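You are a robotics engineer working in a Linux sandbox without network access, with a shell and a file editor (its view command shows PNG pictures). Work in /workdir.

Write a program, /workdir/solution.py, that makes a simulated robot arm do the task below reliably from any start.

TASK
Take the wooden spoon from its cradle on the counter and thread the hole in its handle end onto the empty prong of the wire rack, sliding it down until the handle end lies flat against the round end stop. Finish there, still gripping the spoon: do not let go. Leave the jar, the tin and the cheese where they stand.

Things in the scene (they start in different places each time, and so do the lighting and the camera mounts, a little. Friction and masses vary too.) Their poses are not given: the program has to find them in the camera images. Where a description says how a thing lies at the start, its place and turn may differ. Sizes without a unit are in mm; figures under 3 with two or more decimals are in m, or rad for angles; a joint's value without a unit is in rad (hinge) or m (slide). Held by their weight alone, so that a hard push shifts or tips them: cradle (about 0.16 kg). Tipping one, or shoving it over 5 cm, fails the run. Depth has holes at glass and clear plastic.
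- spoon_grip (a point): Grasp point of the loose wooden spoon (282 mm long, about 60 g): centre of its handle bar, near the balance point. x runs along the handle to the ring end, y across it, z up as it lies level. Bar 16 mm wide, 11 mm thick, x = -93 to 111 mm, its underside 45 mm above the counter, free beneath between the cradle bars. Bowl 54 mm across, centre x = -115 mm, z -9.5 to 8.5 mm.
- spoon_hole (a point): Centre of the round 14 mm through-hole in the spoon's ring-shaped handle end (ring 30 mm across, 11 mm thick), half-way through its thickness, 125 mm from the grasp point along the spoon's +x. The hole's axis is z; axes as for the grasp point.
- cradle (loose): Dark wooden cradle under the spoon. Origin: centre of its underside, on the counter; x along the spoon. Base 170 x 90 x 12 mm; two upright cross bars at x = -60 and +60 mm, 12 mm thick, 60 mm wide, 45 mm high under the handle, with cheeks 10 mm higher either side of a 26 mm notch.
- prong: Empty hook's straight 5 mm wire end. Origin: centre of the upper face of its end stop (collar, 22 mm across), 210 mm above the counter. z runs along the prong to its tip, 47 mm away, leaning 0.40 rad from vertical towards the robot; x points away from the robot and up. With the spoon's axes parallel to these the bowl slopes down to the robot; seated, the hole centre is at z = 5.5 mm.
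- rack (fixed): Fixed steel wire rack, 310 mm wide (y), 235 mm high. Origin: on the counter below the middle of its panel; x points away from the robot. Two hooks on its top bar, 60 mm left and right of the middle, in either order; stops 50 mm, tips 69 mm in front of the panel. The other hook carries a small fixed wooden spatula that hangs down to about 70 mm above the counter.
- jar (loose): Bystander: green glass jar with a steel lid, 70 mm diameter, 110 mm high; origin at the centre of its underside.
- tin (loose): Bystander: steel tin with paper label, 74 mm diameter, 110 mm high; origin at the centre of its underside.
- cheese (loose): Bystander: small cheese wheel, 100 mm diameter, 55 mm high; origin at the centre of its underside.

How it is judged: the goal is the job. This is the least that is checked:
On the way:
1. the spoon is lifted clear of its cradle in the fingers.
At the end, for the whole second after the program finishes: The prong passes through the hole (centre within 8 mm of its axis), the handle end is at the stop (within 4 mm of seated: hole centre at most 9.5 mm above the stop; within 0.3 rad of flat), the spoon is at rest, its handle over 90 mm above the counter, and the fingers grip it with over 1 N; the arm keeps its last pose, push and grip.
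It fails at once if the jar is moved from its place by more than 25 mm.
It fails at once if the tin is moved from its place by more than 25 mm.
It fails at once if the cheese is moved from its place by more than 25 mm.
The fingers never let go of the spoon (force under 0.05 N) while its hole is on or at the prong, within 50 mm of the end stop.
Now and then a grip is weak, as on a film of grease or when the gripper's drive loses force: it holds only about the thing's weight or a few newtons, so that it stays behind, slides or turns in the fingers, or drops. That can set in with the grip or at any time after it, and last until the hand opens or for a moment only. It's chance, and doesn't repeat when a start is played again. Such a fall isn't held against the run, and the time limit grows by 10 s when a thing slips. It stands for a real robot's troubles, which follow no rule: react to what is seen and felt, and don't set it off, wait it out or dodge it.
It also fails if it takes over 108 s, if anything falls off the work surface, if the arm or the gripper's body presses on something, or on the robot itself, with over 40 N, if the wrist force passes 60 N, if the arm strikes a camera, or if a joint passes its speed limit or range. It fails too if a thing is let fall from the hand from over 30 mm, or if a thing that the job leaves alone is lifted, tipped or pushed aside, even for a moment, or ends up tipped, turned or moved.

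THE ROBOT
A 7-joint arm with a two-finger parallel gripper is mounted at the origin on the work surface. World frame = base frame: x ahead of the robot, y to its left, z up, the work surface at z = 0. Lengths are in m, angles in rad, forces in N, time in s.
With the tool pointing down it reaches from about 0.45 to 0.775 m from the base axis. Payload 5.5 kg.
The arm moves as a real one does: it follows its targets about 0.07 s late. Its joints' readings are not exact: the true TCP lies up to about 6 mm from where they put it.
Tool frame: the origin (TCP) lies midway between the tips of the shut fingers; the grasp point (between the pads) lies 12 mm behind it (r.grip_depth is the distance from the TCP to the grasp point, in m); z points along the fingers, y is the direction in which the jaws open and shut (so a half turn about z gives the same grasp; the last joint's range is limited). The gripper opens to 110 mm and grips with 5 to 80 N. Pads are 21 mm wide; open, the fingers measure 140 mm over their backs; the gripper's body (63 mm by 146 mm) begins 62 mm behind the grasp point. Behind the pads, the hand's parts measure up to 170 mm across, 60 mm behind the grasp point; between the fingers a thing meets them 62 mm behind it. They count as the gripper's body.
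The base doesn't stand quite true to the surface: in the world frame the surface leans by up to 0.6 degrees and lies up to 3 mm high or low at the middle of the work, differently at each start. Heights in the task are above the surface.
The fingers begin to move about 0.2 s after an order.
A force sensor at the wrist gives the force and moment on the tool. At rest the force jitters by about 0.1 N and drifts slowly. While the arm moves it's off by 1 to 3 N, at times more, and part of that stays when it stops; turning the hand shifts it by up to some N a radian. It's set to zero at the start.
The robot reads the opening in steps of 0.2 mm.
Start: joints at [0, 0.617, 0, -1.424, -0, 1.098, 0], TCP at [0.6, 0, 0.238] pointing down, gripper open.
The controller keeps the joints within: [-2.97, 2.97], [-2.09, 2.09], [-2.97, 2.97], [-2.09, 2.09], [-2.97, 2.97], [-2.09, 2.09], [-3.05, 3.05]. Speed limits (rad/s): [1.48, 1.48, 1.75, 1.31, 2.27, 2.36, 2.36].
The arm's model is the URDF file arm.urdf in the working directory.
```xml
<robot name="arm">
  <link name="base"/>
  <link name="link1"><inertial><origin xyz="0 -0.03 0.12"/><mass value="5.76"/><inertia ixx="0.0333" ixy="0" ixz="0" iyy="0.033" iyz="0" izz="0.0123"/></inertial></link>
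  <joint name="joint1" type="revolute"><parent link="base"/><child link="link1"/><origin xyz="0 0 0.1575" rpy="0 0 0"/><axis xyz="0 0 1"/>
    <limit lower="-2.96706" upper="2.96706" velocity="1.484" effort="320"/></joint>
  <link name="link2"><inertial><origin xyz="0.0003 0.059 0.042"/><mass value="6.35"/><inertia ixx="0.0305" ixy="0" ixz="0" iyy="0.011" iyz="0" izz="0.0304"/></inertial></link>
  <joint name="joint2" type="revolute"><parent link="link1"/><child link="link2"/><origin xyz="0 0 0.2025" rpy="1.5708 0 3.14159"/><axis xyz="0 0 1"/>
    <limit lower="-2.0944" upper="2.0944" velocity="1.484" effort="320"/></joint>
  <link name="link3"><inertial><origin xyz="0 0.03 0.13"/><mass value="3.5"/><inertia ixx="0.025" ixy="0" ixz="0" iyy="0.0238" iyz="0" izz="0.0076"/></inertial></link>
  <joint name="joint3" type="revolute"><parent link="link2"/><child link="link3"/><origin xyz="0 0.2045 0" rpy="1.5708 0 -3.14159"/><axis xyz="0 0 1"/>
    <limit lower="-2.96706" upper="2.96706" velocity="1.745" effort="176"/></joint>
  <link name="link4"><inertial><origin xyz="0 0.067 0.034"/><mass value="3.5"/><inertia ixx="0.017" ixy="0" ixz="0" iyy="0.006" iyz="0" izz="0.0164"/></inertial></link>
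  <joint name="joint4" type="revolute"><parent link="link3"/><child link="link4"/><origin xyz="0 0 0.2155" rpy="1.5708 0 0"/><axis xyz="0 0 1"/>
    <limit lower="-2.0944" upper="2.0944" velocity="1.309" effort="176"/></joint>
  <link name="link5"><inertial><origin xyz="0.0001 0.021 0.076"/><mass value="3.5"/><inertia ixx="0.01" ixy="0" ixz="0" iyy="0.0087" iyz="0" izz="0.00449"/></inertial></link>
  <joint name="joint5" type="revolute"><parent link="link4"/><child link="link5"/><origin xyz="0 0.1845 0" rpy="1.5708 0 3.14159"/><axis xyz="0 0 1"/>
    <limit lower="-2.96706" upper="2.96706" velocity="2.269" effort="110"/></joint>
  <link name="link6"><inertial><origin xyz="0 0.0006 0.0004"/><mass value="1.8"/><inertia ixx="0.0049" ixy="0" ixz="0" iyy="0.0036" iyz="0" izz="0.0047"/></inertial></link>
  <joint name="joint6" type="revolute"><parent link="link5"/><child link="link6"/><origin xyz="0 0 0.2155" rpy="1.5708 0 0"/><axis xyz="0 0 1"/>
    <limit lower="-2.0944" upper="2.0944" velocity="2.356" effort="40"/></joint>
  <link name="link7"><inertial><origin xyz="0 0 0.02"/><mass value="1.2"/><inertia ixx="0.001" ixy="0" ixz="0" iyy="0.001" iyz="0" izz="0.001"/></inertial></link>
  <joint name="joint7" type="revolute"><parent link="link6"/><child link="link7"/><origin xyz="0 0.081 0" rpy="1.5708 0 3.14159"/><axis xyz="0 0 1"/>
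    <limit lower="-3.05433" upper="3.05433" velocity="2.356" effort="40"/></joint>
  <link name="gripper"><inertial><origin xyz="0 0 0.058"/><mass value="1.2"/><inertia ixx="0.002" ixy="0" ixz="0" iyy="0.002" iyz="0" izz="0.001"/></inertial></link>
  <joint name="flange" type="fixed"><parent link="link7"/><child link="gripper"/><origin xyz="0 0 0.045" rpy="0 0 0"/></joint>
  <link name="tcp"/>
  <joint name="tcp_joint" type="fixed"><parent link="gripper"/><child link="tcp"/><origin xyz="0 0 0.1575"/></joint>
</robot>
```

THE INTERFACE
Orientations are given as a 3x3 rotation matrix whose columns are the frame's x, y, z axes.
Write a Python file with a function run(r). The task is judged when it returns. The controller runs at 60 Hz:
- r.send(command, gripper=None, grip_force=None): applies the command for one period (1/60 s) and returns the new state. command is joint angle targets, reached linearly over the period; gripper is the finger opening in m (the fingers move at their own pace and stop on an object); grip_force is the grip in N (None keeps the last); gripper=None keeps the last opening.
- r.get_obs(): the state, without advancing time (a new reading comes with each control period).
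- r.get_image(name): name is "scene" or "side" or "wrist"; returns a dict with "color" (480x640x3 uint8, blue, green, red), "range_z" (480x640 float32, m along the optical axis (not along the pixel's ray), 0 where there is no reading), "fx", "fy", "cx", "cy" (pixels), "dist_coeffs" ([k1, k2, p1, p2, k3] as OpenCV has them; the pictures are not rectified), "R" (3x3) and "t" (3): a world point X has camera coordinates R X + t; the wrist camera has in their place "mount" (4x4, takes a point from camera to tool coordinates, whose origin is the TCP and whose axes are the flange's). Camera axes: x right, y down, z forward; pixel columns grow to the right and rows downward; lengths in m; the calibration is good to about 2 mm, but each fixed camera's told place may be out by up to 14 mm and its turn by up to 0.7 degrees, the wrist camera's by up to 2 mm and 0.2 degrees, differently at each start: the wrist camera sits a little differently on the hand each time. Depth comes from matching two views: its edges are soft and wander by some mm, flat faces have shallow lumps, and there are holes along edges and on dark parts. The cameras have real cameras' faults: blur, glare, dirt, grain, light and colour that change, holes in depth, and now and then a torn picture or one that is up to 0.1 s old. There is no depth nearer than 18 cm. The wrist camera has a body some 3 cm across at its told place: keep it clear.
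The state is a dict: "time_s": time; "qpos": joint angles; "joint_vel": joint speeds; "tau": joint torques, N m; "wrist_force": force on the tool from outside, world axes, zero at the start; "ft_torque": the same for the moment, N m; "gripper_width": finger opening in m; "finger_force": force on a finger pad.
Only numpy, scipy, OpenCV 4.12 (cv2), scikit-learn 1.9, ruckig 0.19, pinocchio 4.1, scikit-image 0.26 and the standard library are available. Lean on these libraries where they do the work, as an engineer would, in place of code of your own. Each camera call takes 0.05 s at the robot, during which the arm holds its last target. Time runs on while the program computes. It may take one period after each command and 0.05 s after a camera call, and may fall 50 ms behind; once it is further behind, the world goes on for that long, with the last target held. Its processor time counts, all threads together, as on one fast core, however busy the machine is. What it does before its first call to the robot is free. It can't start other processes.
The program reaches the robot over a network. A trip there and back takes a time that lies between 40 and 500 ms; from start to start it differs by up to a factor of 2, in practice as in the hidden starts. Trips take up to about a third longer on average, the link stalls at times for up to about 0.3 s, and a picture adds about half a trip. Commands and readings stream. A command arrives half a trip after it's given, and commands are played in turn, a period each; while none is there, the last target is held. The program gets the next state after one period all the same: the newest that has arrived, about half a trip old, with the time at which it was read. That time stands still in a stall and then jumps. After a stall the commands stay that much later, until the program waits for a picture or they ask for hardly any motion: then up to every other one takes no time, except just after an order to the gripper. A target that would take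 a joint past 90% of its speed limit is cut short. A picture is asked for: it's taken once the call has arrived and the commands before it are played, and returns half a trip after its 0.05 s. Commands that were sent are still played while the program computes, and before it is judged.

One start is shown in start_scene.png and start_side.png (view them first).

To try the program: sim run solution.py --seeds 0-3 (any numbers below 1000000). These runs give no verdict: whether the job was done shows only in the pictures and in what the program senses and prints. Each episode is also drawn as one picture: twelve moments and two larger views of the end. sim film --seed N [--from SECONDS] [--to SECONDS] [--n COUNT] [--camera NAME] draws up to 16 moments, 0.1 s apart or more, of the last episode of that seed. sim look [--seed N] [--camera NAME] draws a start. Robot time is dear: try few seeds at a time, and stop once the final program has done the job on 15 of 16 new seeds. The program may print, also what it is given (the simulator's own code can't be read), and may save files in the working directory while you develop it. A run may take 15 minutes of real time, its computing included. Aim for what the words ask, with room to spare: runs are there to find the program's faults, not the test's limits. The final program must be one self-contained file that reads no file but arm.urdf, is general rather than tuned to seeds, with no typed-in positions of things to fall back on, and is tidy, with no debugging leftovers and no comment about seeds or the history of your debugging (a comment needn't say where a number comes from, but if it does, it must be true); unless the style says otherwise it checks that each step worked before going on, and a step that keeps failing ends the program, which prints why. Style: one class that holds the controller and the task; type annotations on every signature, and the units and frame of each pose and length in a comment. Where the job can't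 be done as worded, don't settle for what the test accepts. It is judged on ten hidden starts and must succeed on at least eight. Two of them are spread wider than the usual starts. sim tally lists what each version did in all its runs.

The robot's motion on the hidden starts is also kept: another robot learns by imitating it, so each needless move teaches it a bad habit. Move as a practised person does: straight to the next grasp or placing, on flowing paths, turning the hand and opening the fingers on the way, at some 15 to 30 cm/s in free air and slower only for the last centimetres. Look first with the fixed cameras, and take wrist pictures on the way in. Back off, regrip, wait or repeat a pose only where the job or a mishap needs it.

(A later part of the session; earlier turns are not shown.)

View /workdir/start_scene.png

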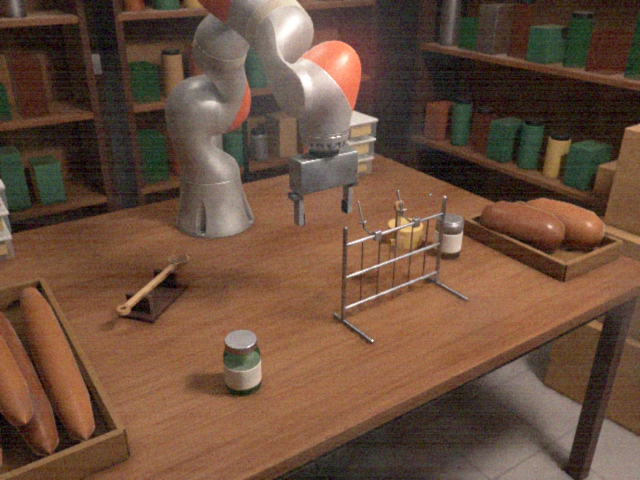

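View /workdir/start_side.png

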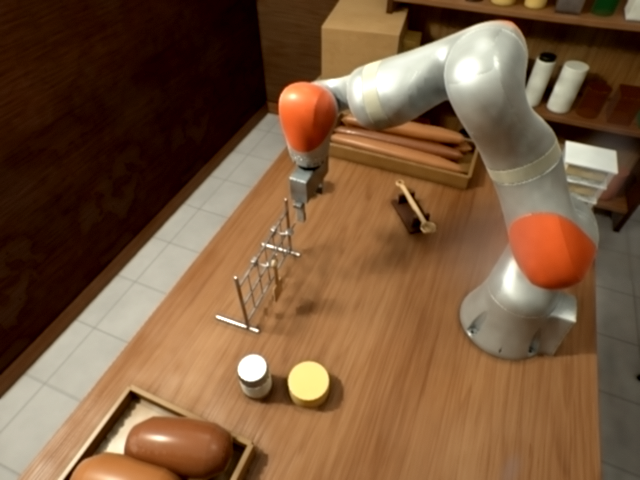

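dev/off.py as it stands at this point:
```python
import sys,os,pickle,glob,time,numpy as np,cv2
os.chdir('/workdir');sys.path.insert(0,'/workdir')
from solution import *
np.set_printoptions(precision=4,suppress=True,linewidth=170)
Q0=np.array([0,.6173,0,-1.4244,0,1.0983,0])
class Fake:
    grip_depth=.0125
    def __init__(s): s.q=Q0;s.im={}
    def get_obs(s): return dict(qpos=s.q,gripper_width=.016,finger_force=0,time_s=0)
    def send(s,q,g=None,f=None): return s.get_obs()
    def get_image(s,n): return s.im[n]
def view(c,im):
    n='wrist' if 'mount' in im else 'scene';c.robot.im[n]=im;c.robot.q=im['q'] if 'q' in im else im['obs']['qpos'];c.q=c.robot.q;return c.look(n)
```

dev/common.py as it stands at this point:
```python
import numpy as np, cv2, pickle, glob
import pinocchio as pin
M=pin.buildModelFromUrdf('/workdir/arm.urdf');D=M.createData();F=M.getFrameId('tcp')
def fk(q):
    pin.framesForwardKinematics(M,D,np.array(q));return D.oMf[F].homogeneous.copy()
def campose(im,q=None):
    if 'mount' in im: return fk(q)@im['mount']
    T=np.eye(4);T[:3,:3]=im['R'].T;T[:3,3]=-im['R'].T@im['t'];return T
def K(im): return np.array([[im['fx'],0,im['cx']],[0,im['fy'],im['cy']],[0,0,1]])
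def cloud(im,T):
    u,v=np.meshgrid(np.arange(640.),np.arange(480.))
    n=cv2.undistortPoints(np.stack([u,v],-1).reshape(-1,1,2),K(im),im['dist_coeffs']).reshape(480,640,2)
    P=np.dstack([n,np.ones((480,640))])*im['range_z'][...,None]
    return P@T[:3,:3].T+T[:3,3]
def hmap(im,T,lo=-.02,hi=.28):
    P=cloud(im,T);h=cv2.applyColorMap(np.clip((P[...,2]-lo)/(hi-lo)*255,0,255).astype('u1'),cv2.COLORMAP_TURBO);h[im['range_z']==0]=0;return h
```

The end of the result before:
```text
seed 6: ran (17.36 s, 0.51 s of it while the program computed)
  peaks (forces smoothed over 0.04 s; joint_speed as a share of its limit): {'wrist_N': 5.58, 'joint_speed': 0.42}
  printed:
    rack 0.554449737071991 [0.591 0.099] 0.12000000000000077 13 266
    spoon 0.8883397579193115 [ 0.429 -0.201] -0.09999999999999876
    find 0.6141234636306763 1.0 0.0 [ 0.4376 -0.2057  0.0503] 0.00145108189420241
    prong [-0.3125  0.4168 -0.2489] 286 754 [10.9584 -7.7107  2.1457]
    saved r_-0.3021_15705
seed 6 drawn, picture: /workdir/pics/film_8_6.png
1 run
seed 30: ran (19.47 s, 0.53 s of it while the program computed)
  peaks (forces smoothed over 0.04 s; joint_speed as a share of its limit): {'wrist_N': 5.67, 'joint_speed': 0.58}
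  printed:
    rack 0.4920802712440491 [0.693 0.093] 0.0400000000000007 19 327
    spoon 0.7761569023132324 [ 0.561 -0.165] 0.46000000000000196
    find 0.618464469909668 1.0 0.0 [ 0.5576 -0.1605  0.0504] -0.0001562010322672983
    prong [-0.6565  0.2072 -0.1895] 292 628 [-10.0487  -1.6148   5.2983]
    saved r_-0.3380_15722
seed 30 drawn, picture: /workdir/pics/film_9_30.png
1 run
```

```bash
cd /workdir/dev; cat > show.py <<'E'
from off import *
from common import hmap,campose
fs=[glob.glob(f'data/*{a}*')[0] for a in sys.argv[1:]]
rows=[];plots=[]
for f in fs:
    d=pickle.load(open(f,'rb'));w=[p for p in d['pics'] if p['name']=='wrist'][1:4]
    rows.append(np.hstack([p['color'][:360] for p in w]));rows.append(np.hstack([hmap(p,campose(p,p['obs']['qpos']))[:360] for p in w]))
    L=d['log'];c=SpoonThreader(Fake());t=np.array([l[2]['time_s'] for l in L]);img=np.full((600,1900,3),255,'u1')
    T=np.array([c.fk(np.array(l[2]['qpos'])) for l in L]);F=np.array([l[2]['wrist_force'] for l in L]);M=np.array([l[2]['ft_torque'] for l in L])
    sp=np.r_[0,np.linalg.norm(np.diff(T[:,:3,3],axis=0),axis=1)/np.maximum(np.diff(t),1/60)]
    X=t/t[-1]*1890
    def pl(y,y0,s,col): cv2.polylines(img,[np.c_[X,y0-y*s].astype('i4')],False,col,1);cv2.line(img,(0,y0),(1900,y0),(200,200,200))
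    for k,col in enumerate([(0,0,255),(0,160,0),(255,0,0)]): pl(F[:,k],120,20,col);pl(M[:,k],340,250,col)
    pl(sp,590,400,(0,0,0));pl(np.array([l[2]['finger_force'] for l in L]),590,2,(255,0,255));pl(np.array([l[2]['gripper_width'] for l in L]),590,1000,(0,160,200))
    for s in range(int(t[-1])+1): cv2.putText(img,str(s),(int(s/t[-1]*1890),470),0,.5,(0,0,0))
    plots.append(img);print(L[-1][2])
cv2.imwrite('m0.png',np.vstack(rows));cv2.imwrite('m1.png',np.vstack(plots))
E
python show.py 15705 15722
```

View /workdir/m0.png

View /workdir/m1.png

View /workdir/pics/film_9_30.png

```text
{'time_s': 15.4417, 'qpos': array([ 0.0192,  0.4205, -0.    , -1.9745,  0.0322,  0.6499, -0.1525]), 'joint_vel': array([-0.0011,  0.0007, -0.0001,  0.0006, -0.0014, -0.0003,  0.0009]), 'tau': array([  0.1495, -42.0058,  -0.1723,  19.2731,  -0.4355,  -0.5701,  -0.009 ]), 'wrist_force': array([-3.6399, -0.3299,  4.4468]), 'ft_torque': array([-0.0268,  0.1596,  0.0092]), 'finger_force': 39.99986529350281, 'gripper_width': 0.01566}
{'time_s': 17.1583, 'qpos': array([ 0.0418,  0.5571,  0.    , -1.7685,  0.0049,  0.7   , -0.0244]), 'joint_vel': array([ 0.001 , -0.0007,  0.    , -0.0009,  0.0005,  0.0007,  0.0015]), 'tau': array([  0.0237, -50.7656,  -0.5631,  20.08  ,  -0.5548,  -0.5616,   0.0421]), 'wrist_force': array([-3.3726,  0.4527,  4.5197]), 'ft_torque': array([0.0502, 0.1529, 0.0402]), 'finger_force': 39.99879062175751, 'gripper_width': 0.01566}
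```

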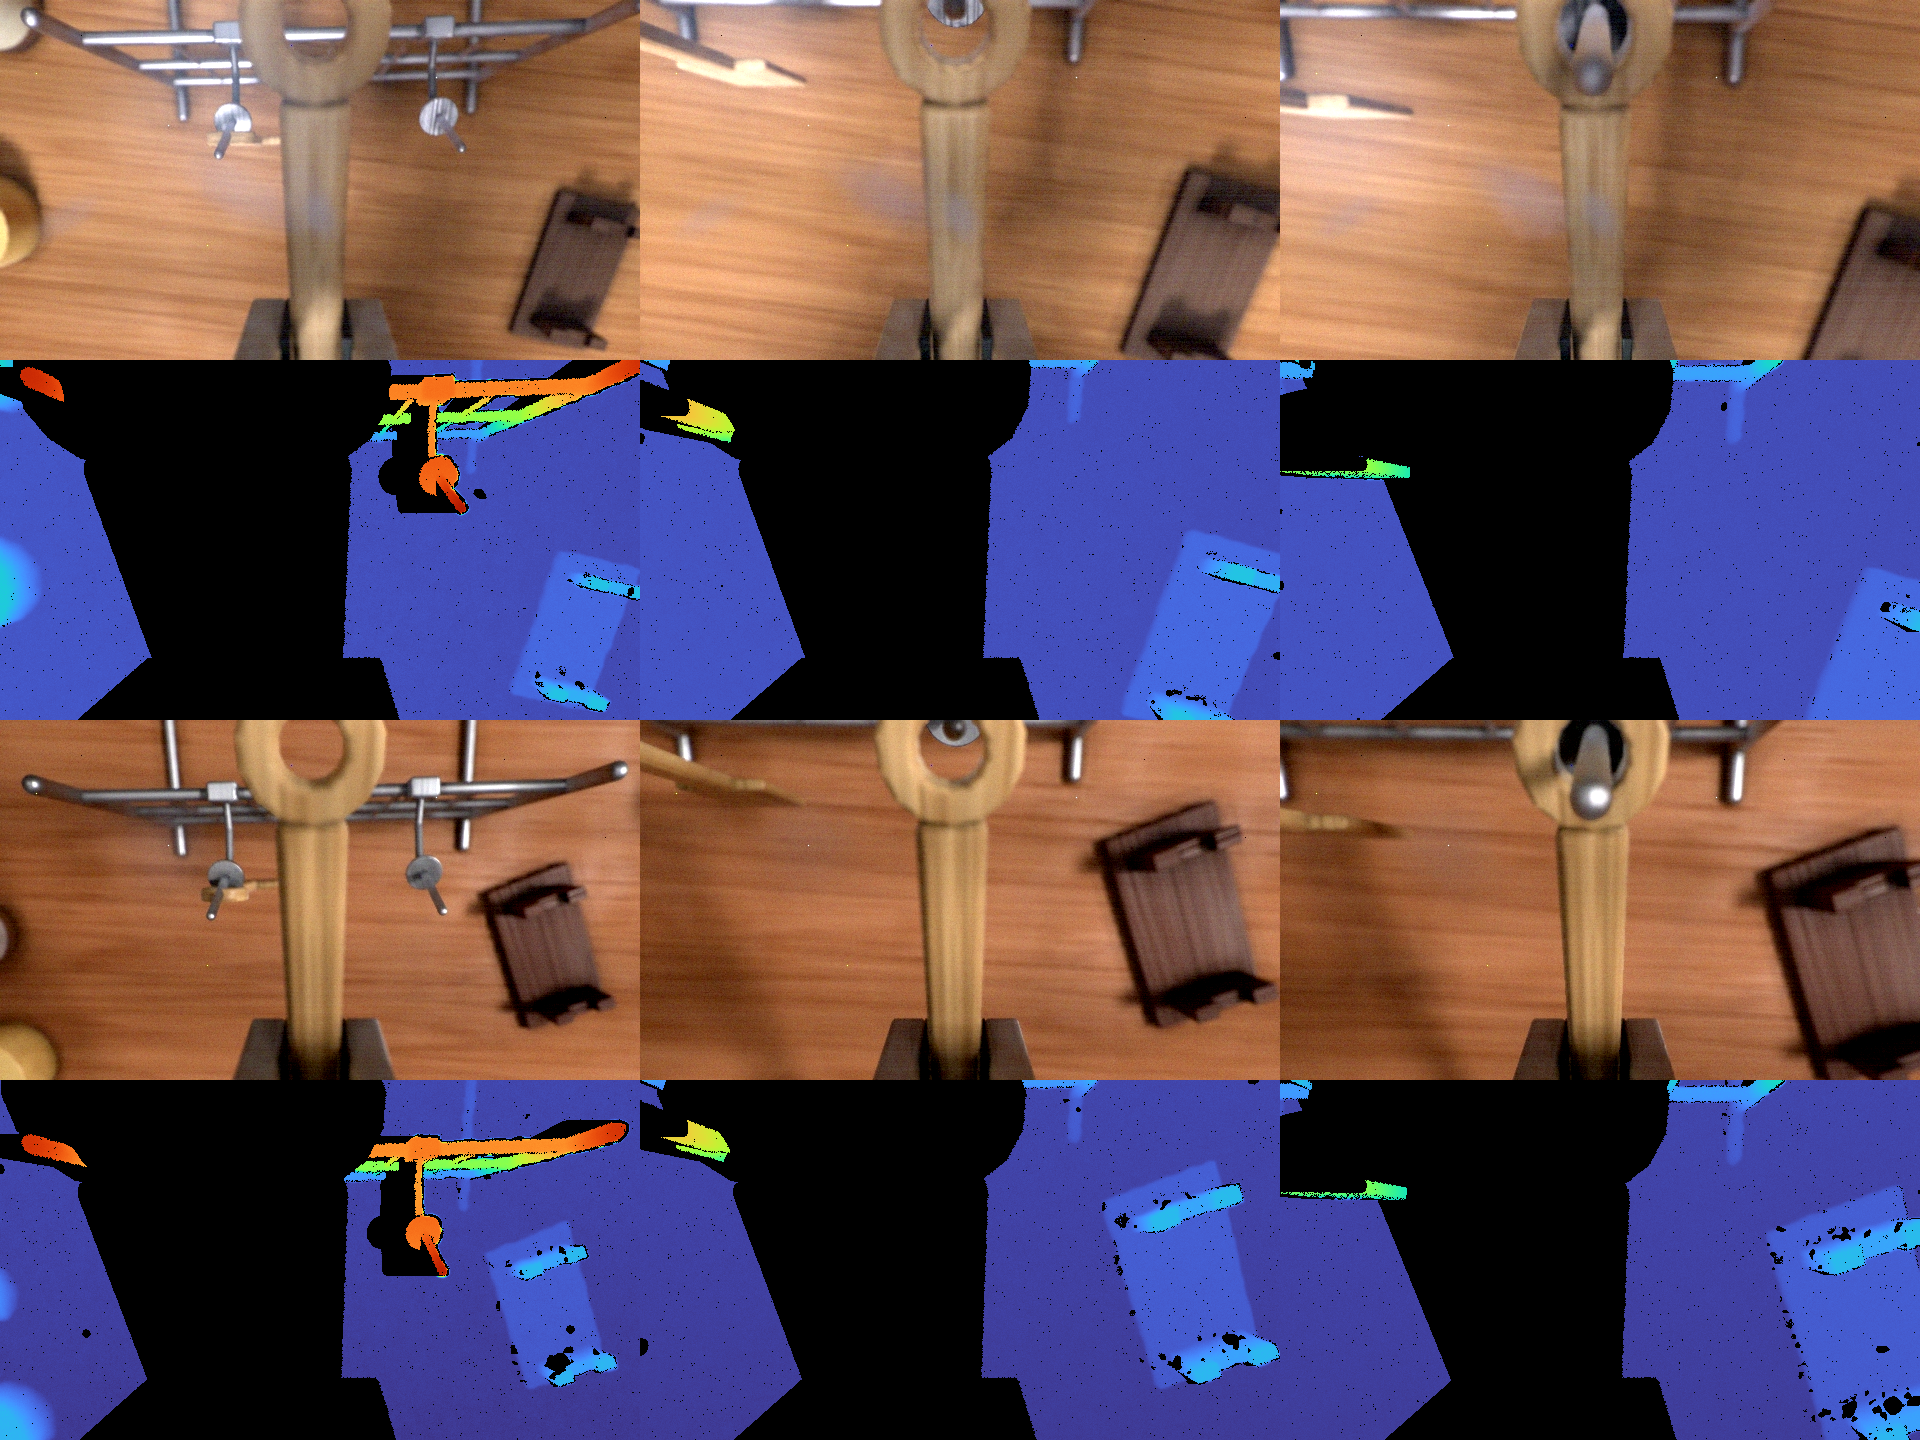

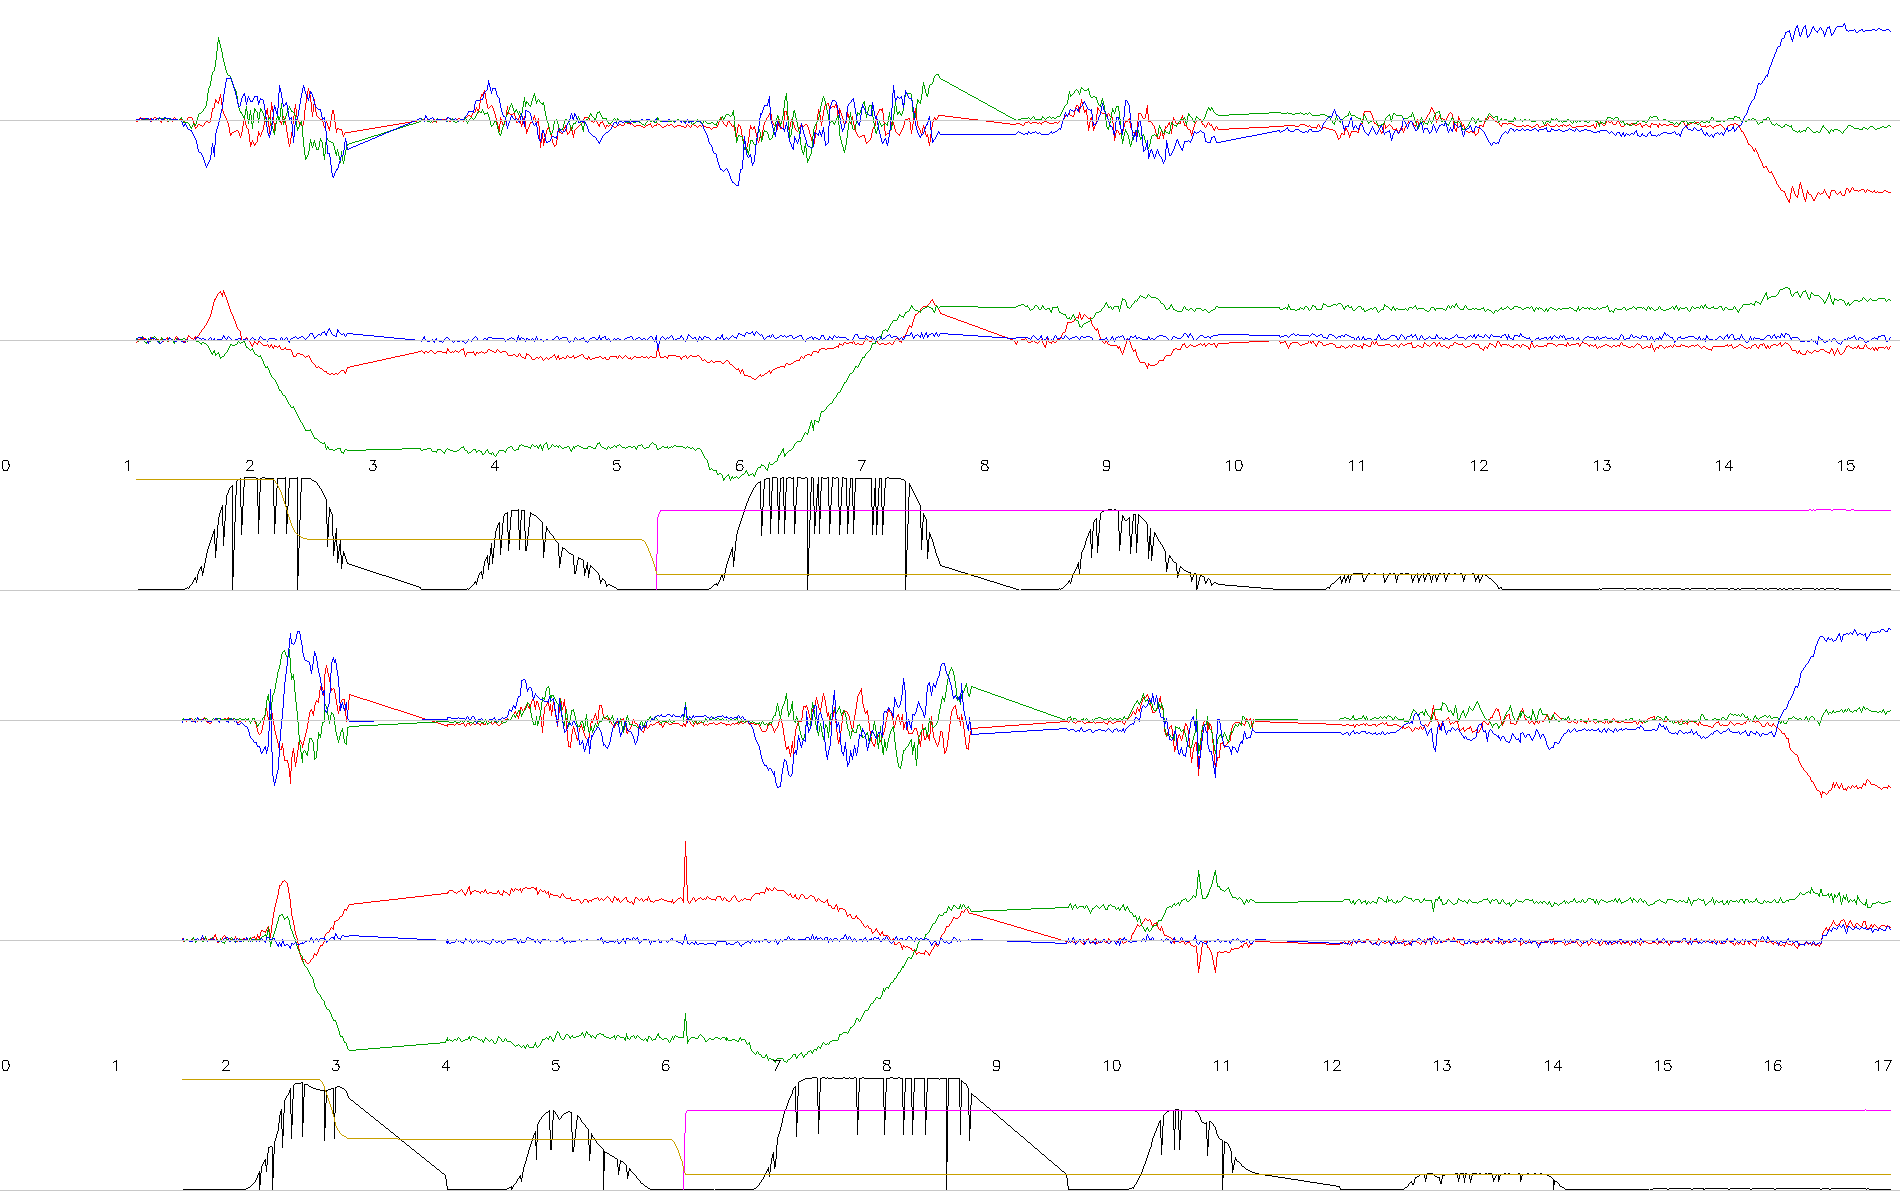

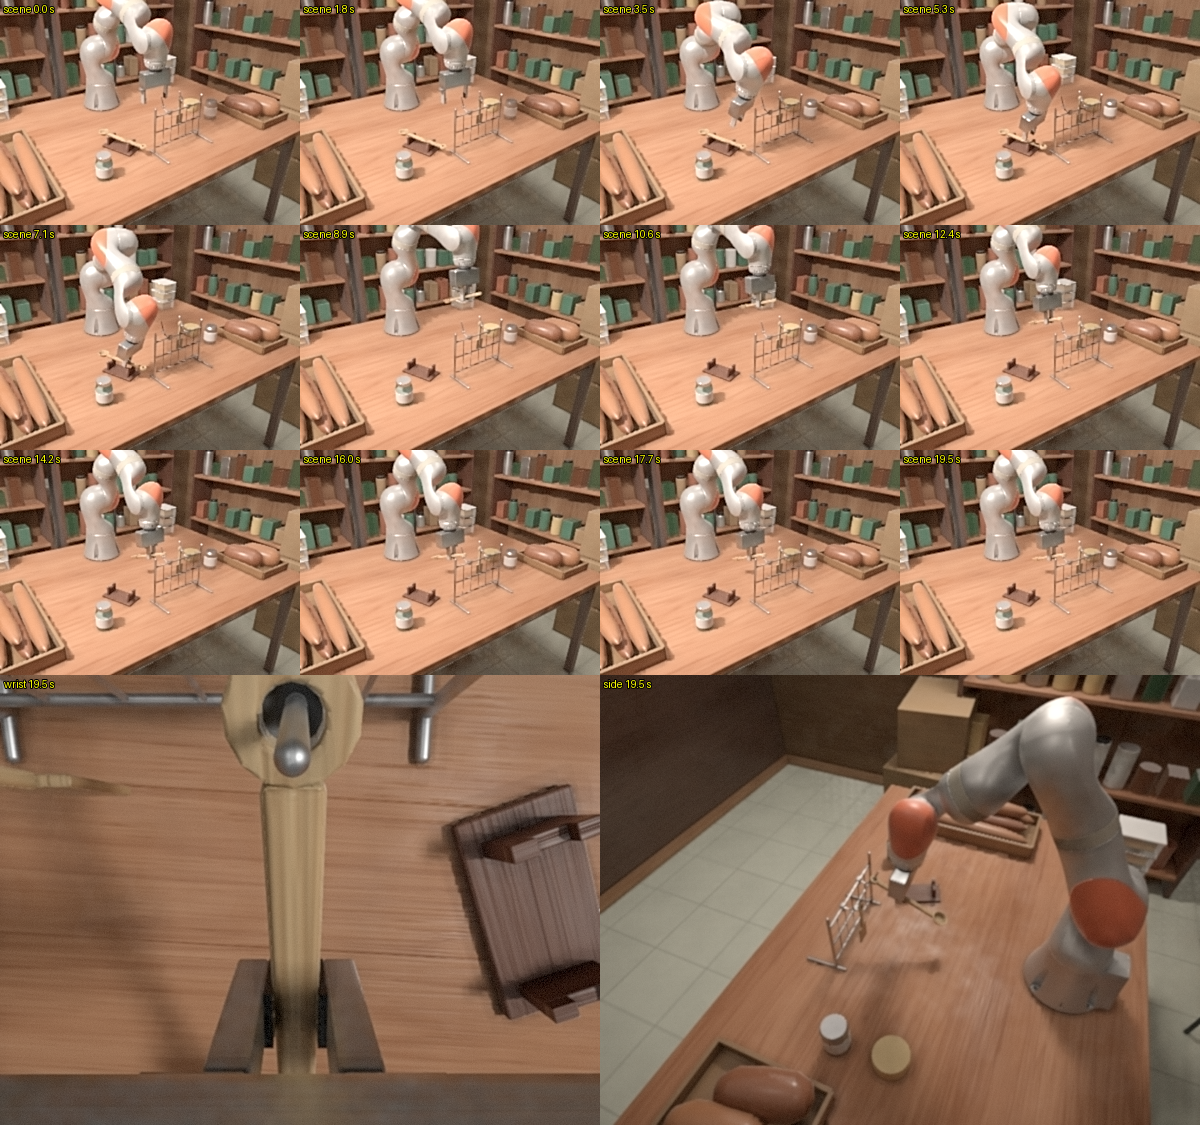

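```bash
cd /workdir/dev; cat > t2.py <<'E'
from off import *
def fit(c,v,held,freeb=True):
    depth=v['range_z'];mid=round(v['cx']);rows=np.arange(2,280,2)
    valid=depth[rows]>0
    right=mid+valid[:,mid:].argmax(1);left=mid-valid[:,mid::-1].argmax(1)
    back=np.maximum(depth[rows,left],.18)
    xs=np.r_[np.linspace(-.02,.1123,12),HOLE_X-.0147*np.cos(np.linspace(.6,np.pi,20))]
    ys=np.r_[np.full(12,.008),.0147*np.sin(np.linspace(.6,np.pi,20))]
    pts=np.array([np.c_[xs,s*ys,np.full(32,z)] for s in(-1,1) for z in(-.0055,.0055)])
    def mk(p): return held@c.pose((HOLE_X,0,0))@c.pose(p[:3],(0,p[3],0))@c.pose((-HOLE_X,0,0))
    def res(p):
        b=p[4]
        cam=c.local(v['mount'],c.apply(mk(p),pts.reshape(-1,3)))
        px=cv2.projectPoints(cam,np.zeros(3),np.zeros(3),v['matrix'],v['dist_coeffs'])[0].reshape(4,-1,2);z=cam[:,2].reshape(4,-1)
        R=np.max([np.interp(rows,px[k,::-1,1],px[k,::-1,0]) for k in(0,1)],0)
        L=np.min([np.interp(rows,px[k,::-1,1],(px[k,:,0]-v['fx']*b/z[k])[::-1]) for k in(2,3)],0)+v['fx']*b/back
        return np.r_[R-right+.5,L-left-.5]
    s=least_squares(res,[0,0,0,0,.05],loss='cauchy',f_scale=1,x_scale=[1,1,1,10,1]);r=res(s.x)
    print(s.x*1000,np.mean(abs(r)<2),np.median(abs(r)));return r
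for f in sorted(glob.glob('data/r_*')):
    d=pickle.load(open(f,'rb'));c=SpoonThreader(Fake())
    for p in d['pics'][3:]:
        r=fit(c,view(c,p),p['held'])
    print(np.round(r[::3],1))
E
python t2.py
```

```text
[ -0.3311  -0.8142   1.7623 -12.9212  51.3832] 0.8057553956834532 0.5992396837151546
[  0.5547  -0.6771   3.3028 -19.0535  49.6515] 0.8776978417266187 0.513790230777289
[  0.603   -0.6707   6.6251 -54.7592  49.351 ] 0.7877697841726619 0.5644654602720323
[   1.1   -1.9    0.6    0.9    1.6    1.2    0.2    0.    -0.8    0.3   -0.5    1.5   -0.2   -0.8   -0.    -0.4    2.     3.5    1.2   -0.1    0.6   -0.7   -0.    -1.3
    0.4    0.1   -0.2    0.5    0.2   -1.1   -0.4    0.3   -0.9   -0.2    0.5   -0.8   -0.1   -1.4    0.3   -1.    -1.3    0.4   -0.8   -0.1   -0.4   -0.7   -1.     0.2
    0.8    5.5    2.2   12.2 -244.3 -240.9 -237.  -232.8 -228.  -223.  -217.  -210.5 -203.4 -194.9    9.2   25.4   -7.7   -5.     2.7   -0.5   -0.1   -0.7   -0.2    0.3
   -0.5    0.2   -0.7   -0.1   -0.8   -0.1    0.3   -0.6   -0.1    0.3   -0.3    0.2   -0.5   -0.1    0.4    0.5    0.5    0.7    0.1    0.7    0.9]
[ -0.4771  -0.1666   1.2385 -23.0088  53.0207] 0.8884892086330936 0.6238982665396264
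[ -0.2021  -0.1309   1.8395 -20.7306  52.0897] 0.8741007194244604 0.5621492772558412
[ -0.4481  -0.411    3.6719 -50.9879  53.7181] 0.802158273381295 0.5839822857763011
[  -2.1    1.     0.     0.4    1.6    1.2    0.7    0.5   -0.9    0.2    0.8    1.     0.4   -0.8   -1.8    0.     0.1    4.1    0.9   -0.4   -0.7   -1.     0.8    0.5
   -0.8   -1.    -0.3   -0.6   -0.9   -1.1    0.6   -0.7    0.1   -0.2    0.5   -0.7   -1.    -1.3   -0.5    0.2   -0.1   -0.3    0.4    0.1   -0.1   -1.4   -0.7    0.3
    1.2    2.8    1.8    2.2 -246.7 -243.2 -239.6 -235.3 -230.8 -225.6 -219.9 -213.6 -206.4 -198.1 -188.4   29.1   -7.3   -3.9    1.2   -0.6   -1.    -0.2   -1.    -0.7
   -0.1   -0.4    0.1   -0.5   -0.1   -0.5    0.    -0.5   -0.2   -0.4   -0.1    0.6   -0.1    0.5   -0.1    0.5   -0.2    0.2    0.     0.6   -0.4]
```

```bash
cd /workdir/dev; cat > t3.py <<'E'
from off import *
for f in sorted(glob.glob('data/p1_*'))+sorted(glob.glob('data/r_*')):
    d=pickle.load(open(f,'rb'));p=d['pics'][6 if 'p1' in f else 2];z=p['range_z'];o=[]
    for r in range(20,200):
        row=z[r];ok=np.nonzero(row[200:400]>0)[0]+200;g=np.diff(ok)
        i=g.argmax()
        if g[i]>12:
            a,b=ok[i],ok[i+1];za,zb=np.median(row[a-3:a+1]),np.median(row[b:b+4])
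            if za>zb+.03 and zb>.1:o.append(((b-a-1),p['fx']*(1/zb-1/za)))
    o=np.array(o);print(len(o),np.median(o[:,0]/o[:,1]),np.median(o,0))
E
python t3.py
sed -i 's/b=p\[4\]/b=float(sys.argv[1])/; s/    print(np.round(r.*//' t2.py; python t2.py .05; python t2.py .052
```

```text
134 0.051198912281984636 [ 25.     486.2041]
128 0.051190019298415275 [ 23.     450.1016]
139 0.051104850998270585 [ 25.     492.5471]
117 0.049533387268613414 [ 19.     387.4249]
97 0.0497754559237711 [ 19.     369.9527]
[ -0.0014  -0.6996   3.1246 -11.8601  50.    ] 0.7877697841726619 0.5712609246797626
[  0.4706  -0.7062   3.0177 -19.9791  50.    ] 0.8776978417266187 0.5287361414558518
[  0.4556  -0.7236   6.1001 -55.3272  50.    ] 0.7805755395683454 0.5732467807093542
[  0.6009   0.0272   4.1421 -18.6509  50.    ] 0.8273381294964028 0.5417110553796078
[  0.4601   0.0031   3.6408 -17.0199  50.    ] 0.8561151079136691 0.54972812997228
[  0.4271  -0.147    6.7366 -50.6251  50.    ] 0.7877697841726619 0.6326363853610104
[ -0.4207  -0.8621   1.2484 -15.5887  50.    ] 0.8129496402877698 0.6423894245196351
[  0.0122  -0.8695   1.4573 -26.3562  50.    ] 0.8848920863309353 0.6461457941650295
[  0.0069  -0.906    4.4306 -54.5966  50.    ] 0.7661870503597122 0.6362412774169499
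[ -0.1456  -0.0947   2.1869 -21.2068  50.    ] 0.8776978417266187 0.640207815846729
[ -0.1661  -0.1258   1.917  -20.5762  50.    ] 0.8705035971223022 0.5674197904074951
[ -0.076   -0.2828   5.027  -49.9435  50.    ] 0.8057553956834532 0.6023772824345883
```

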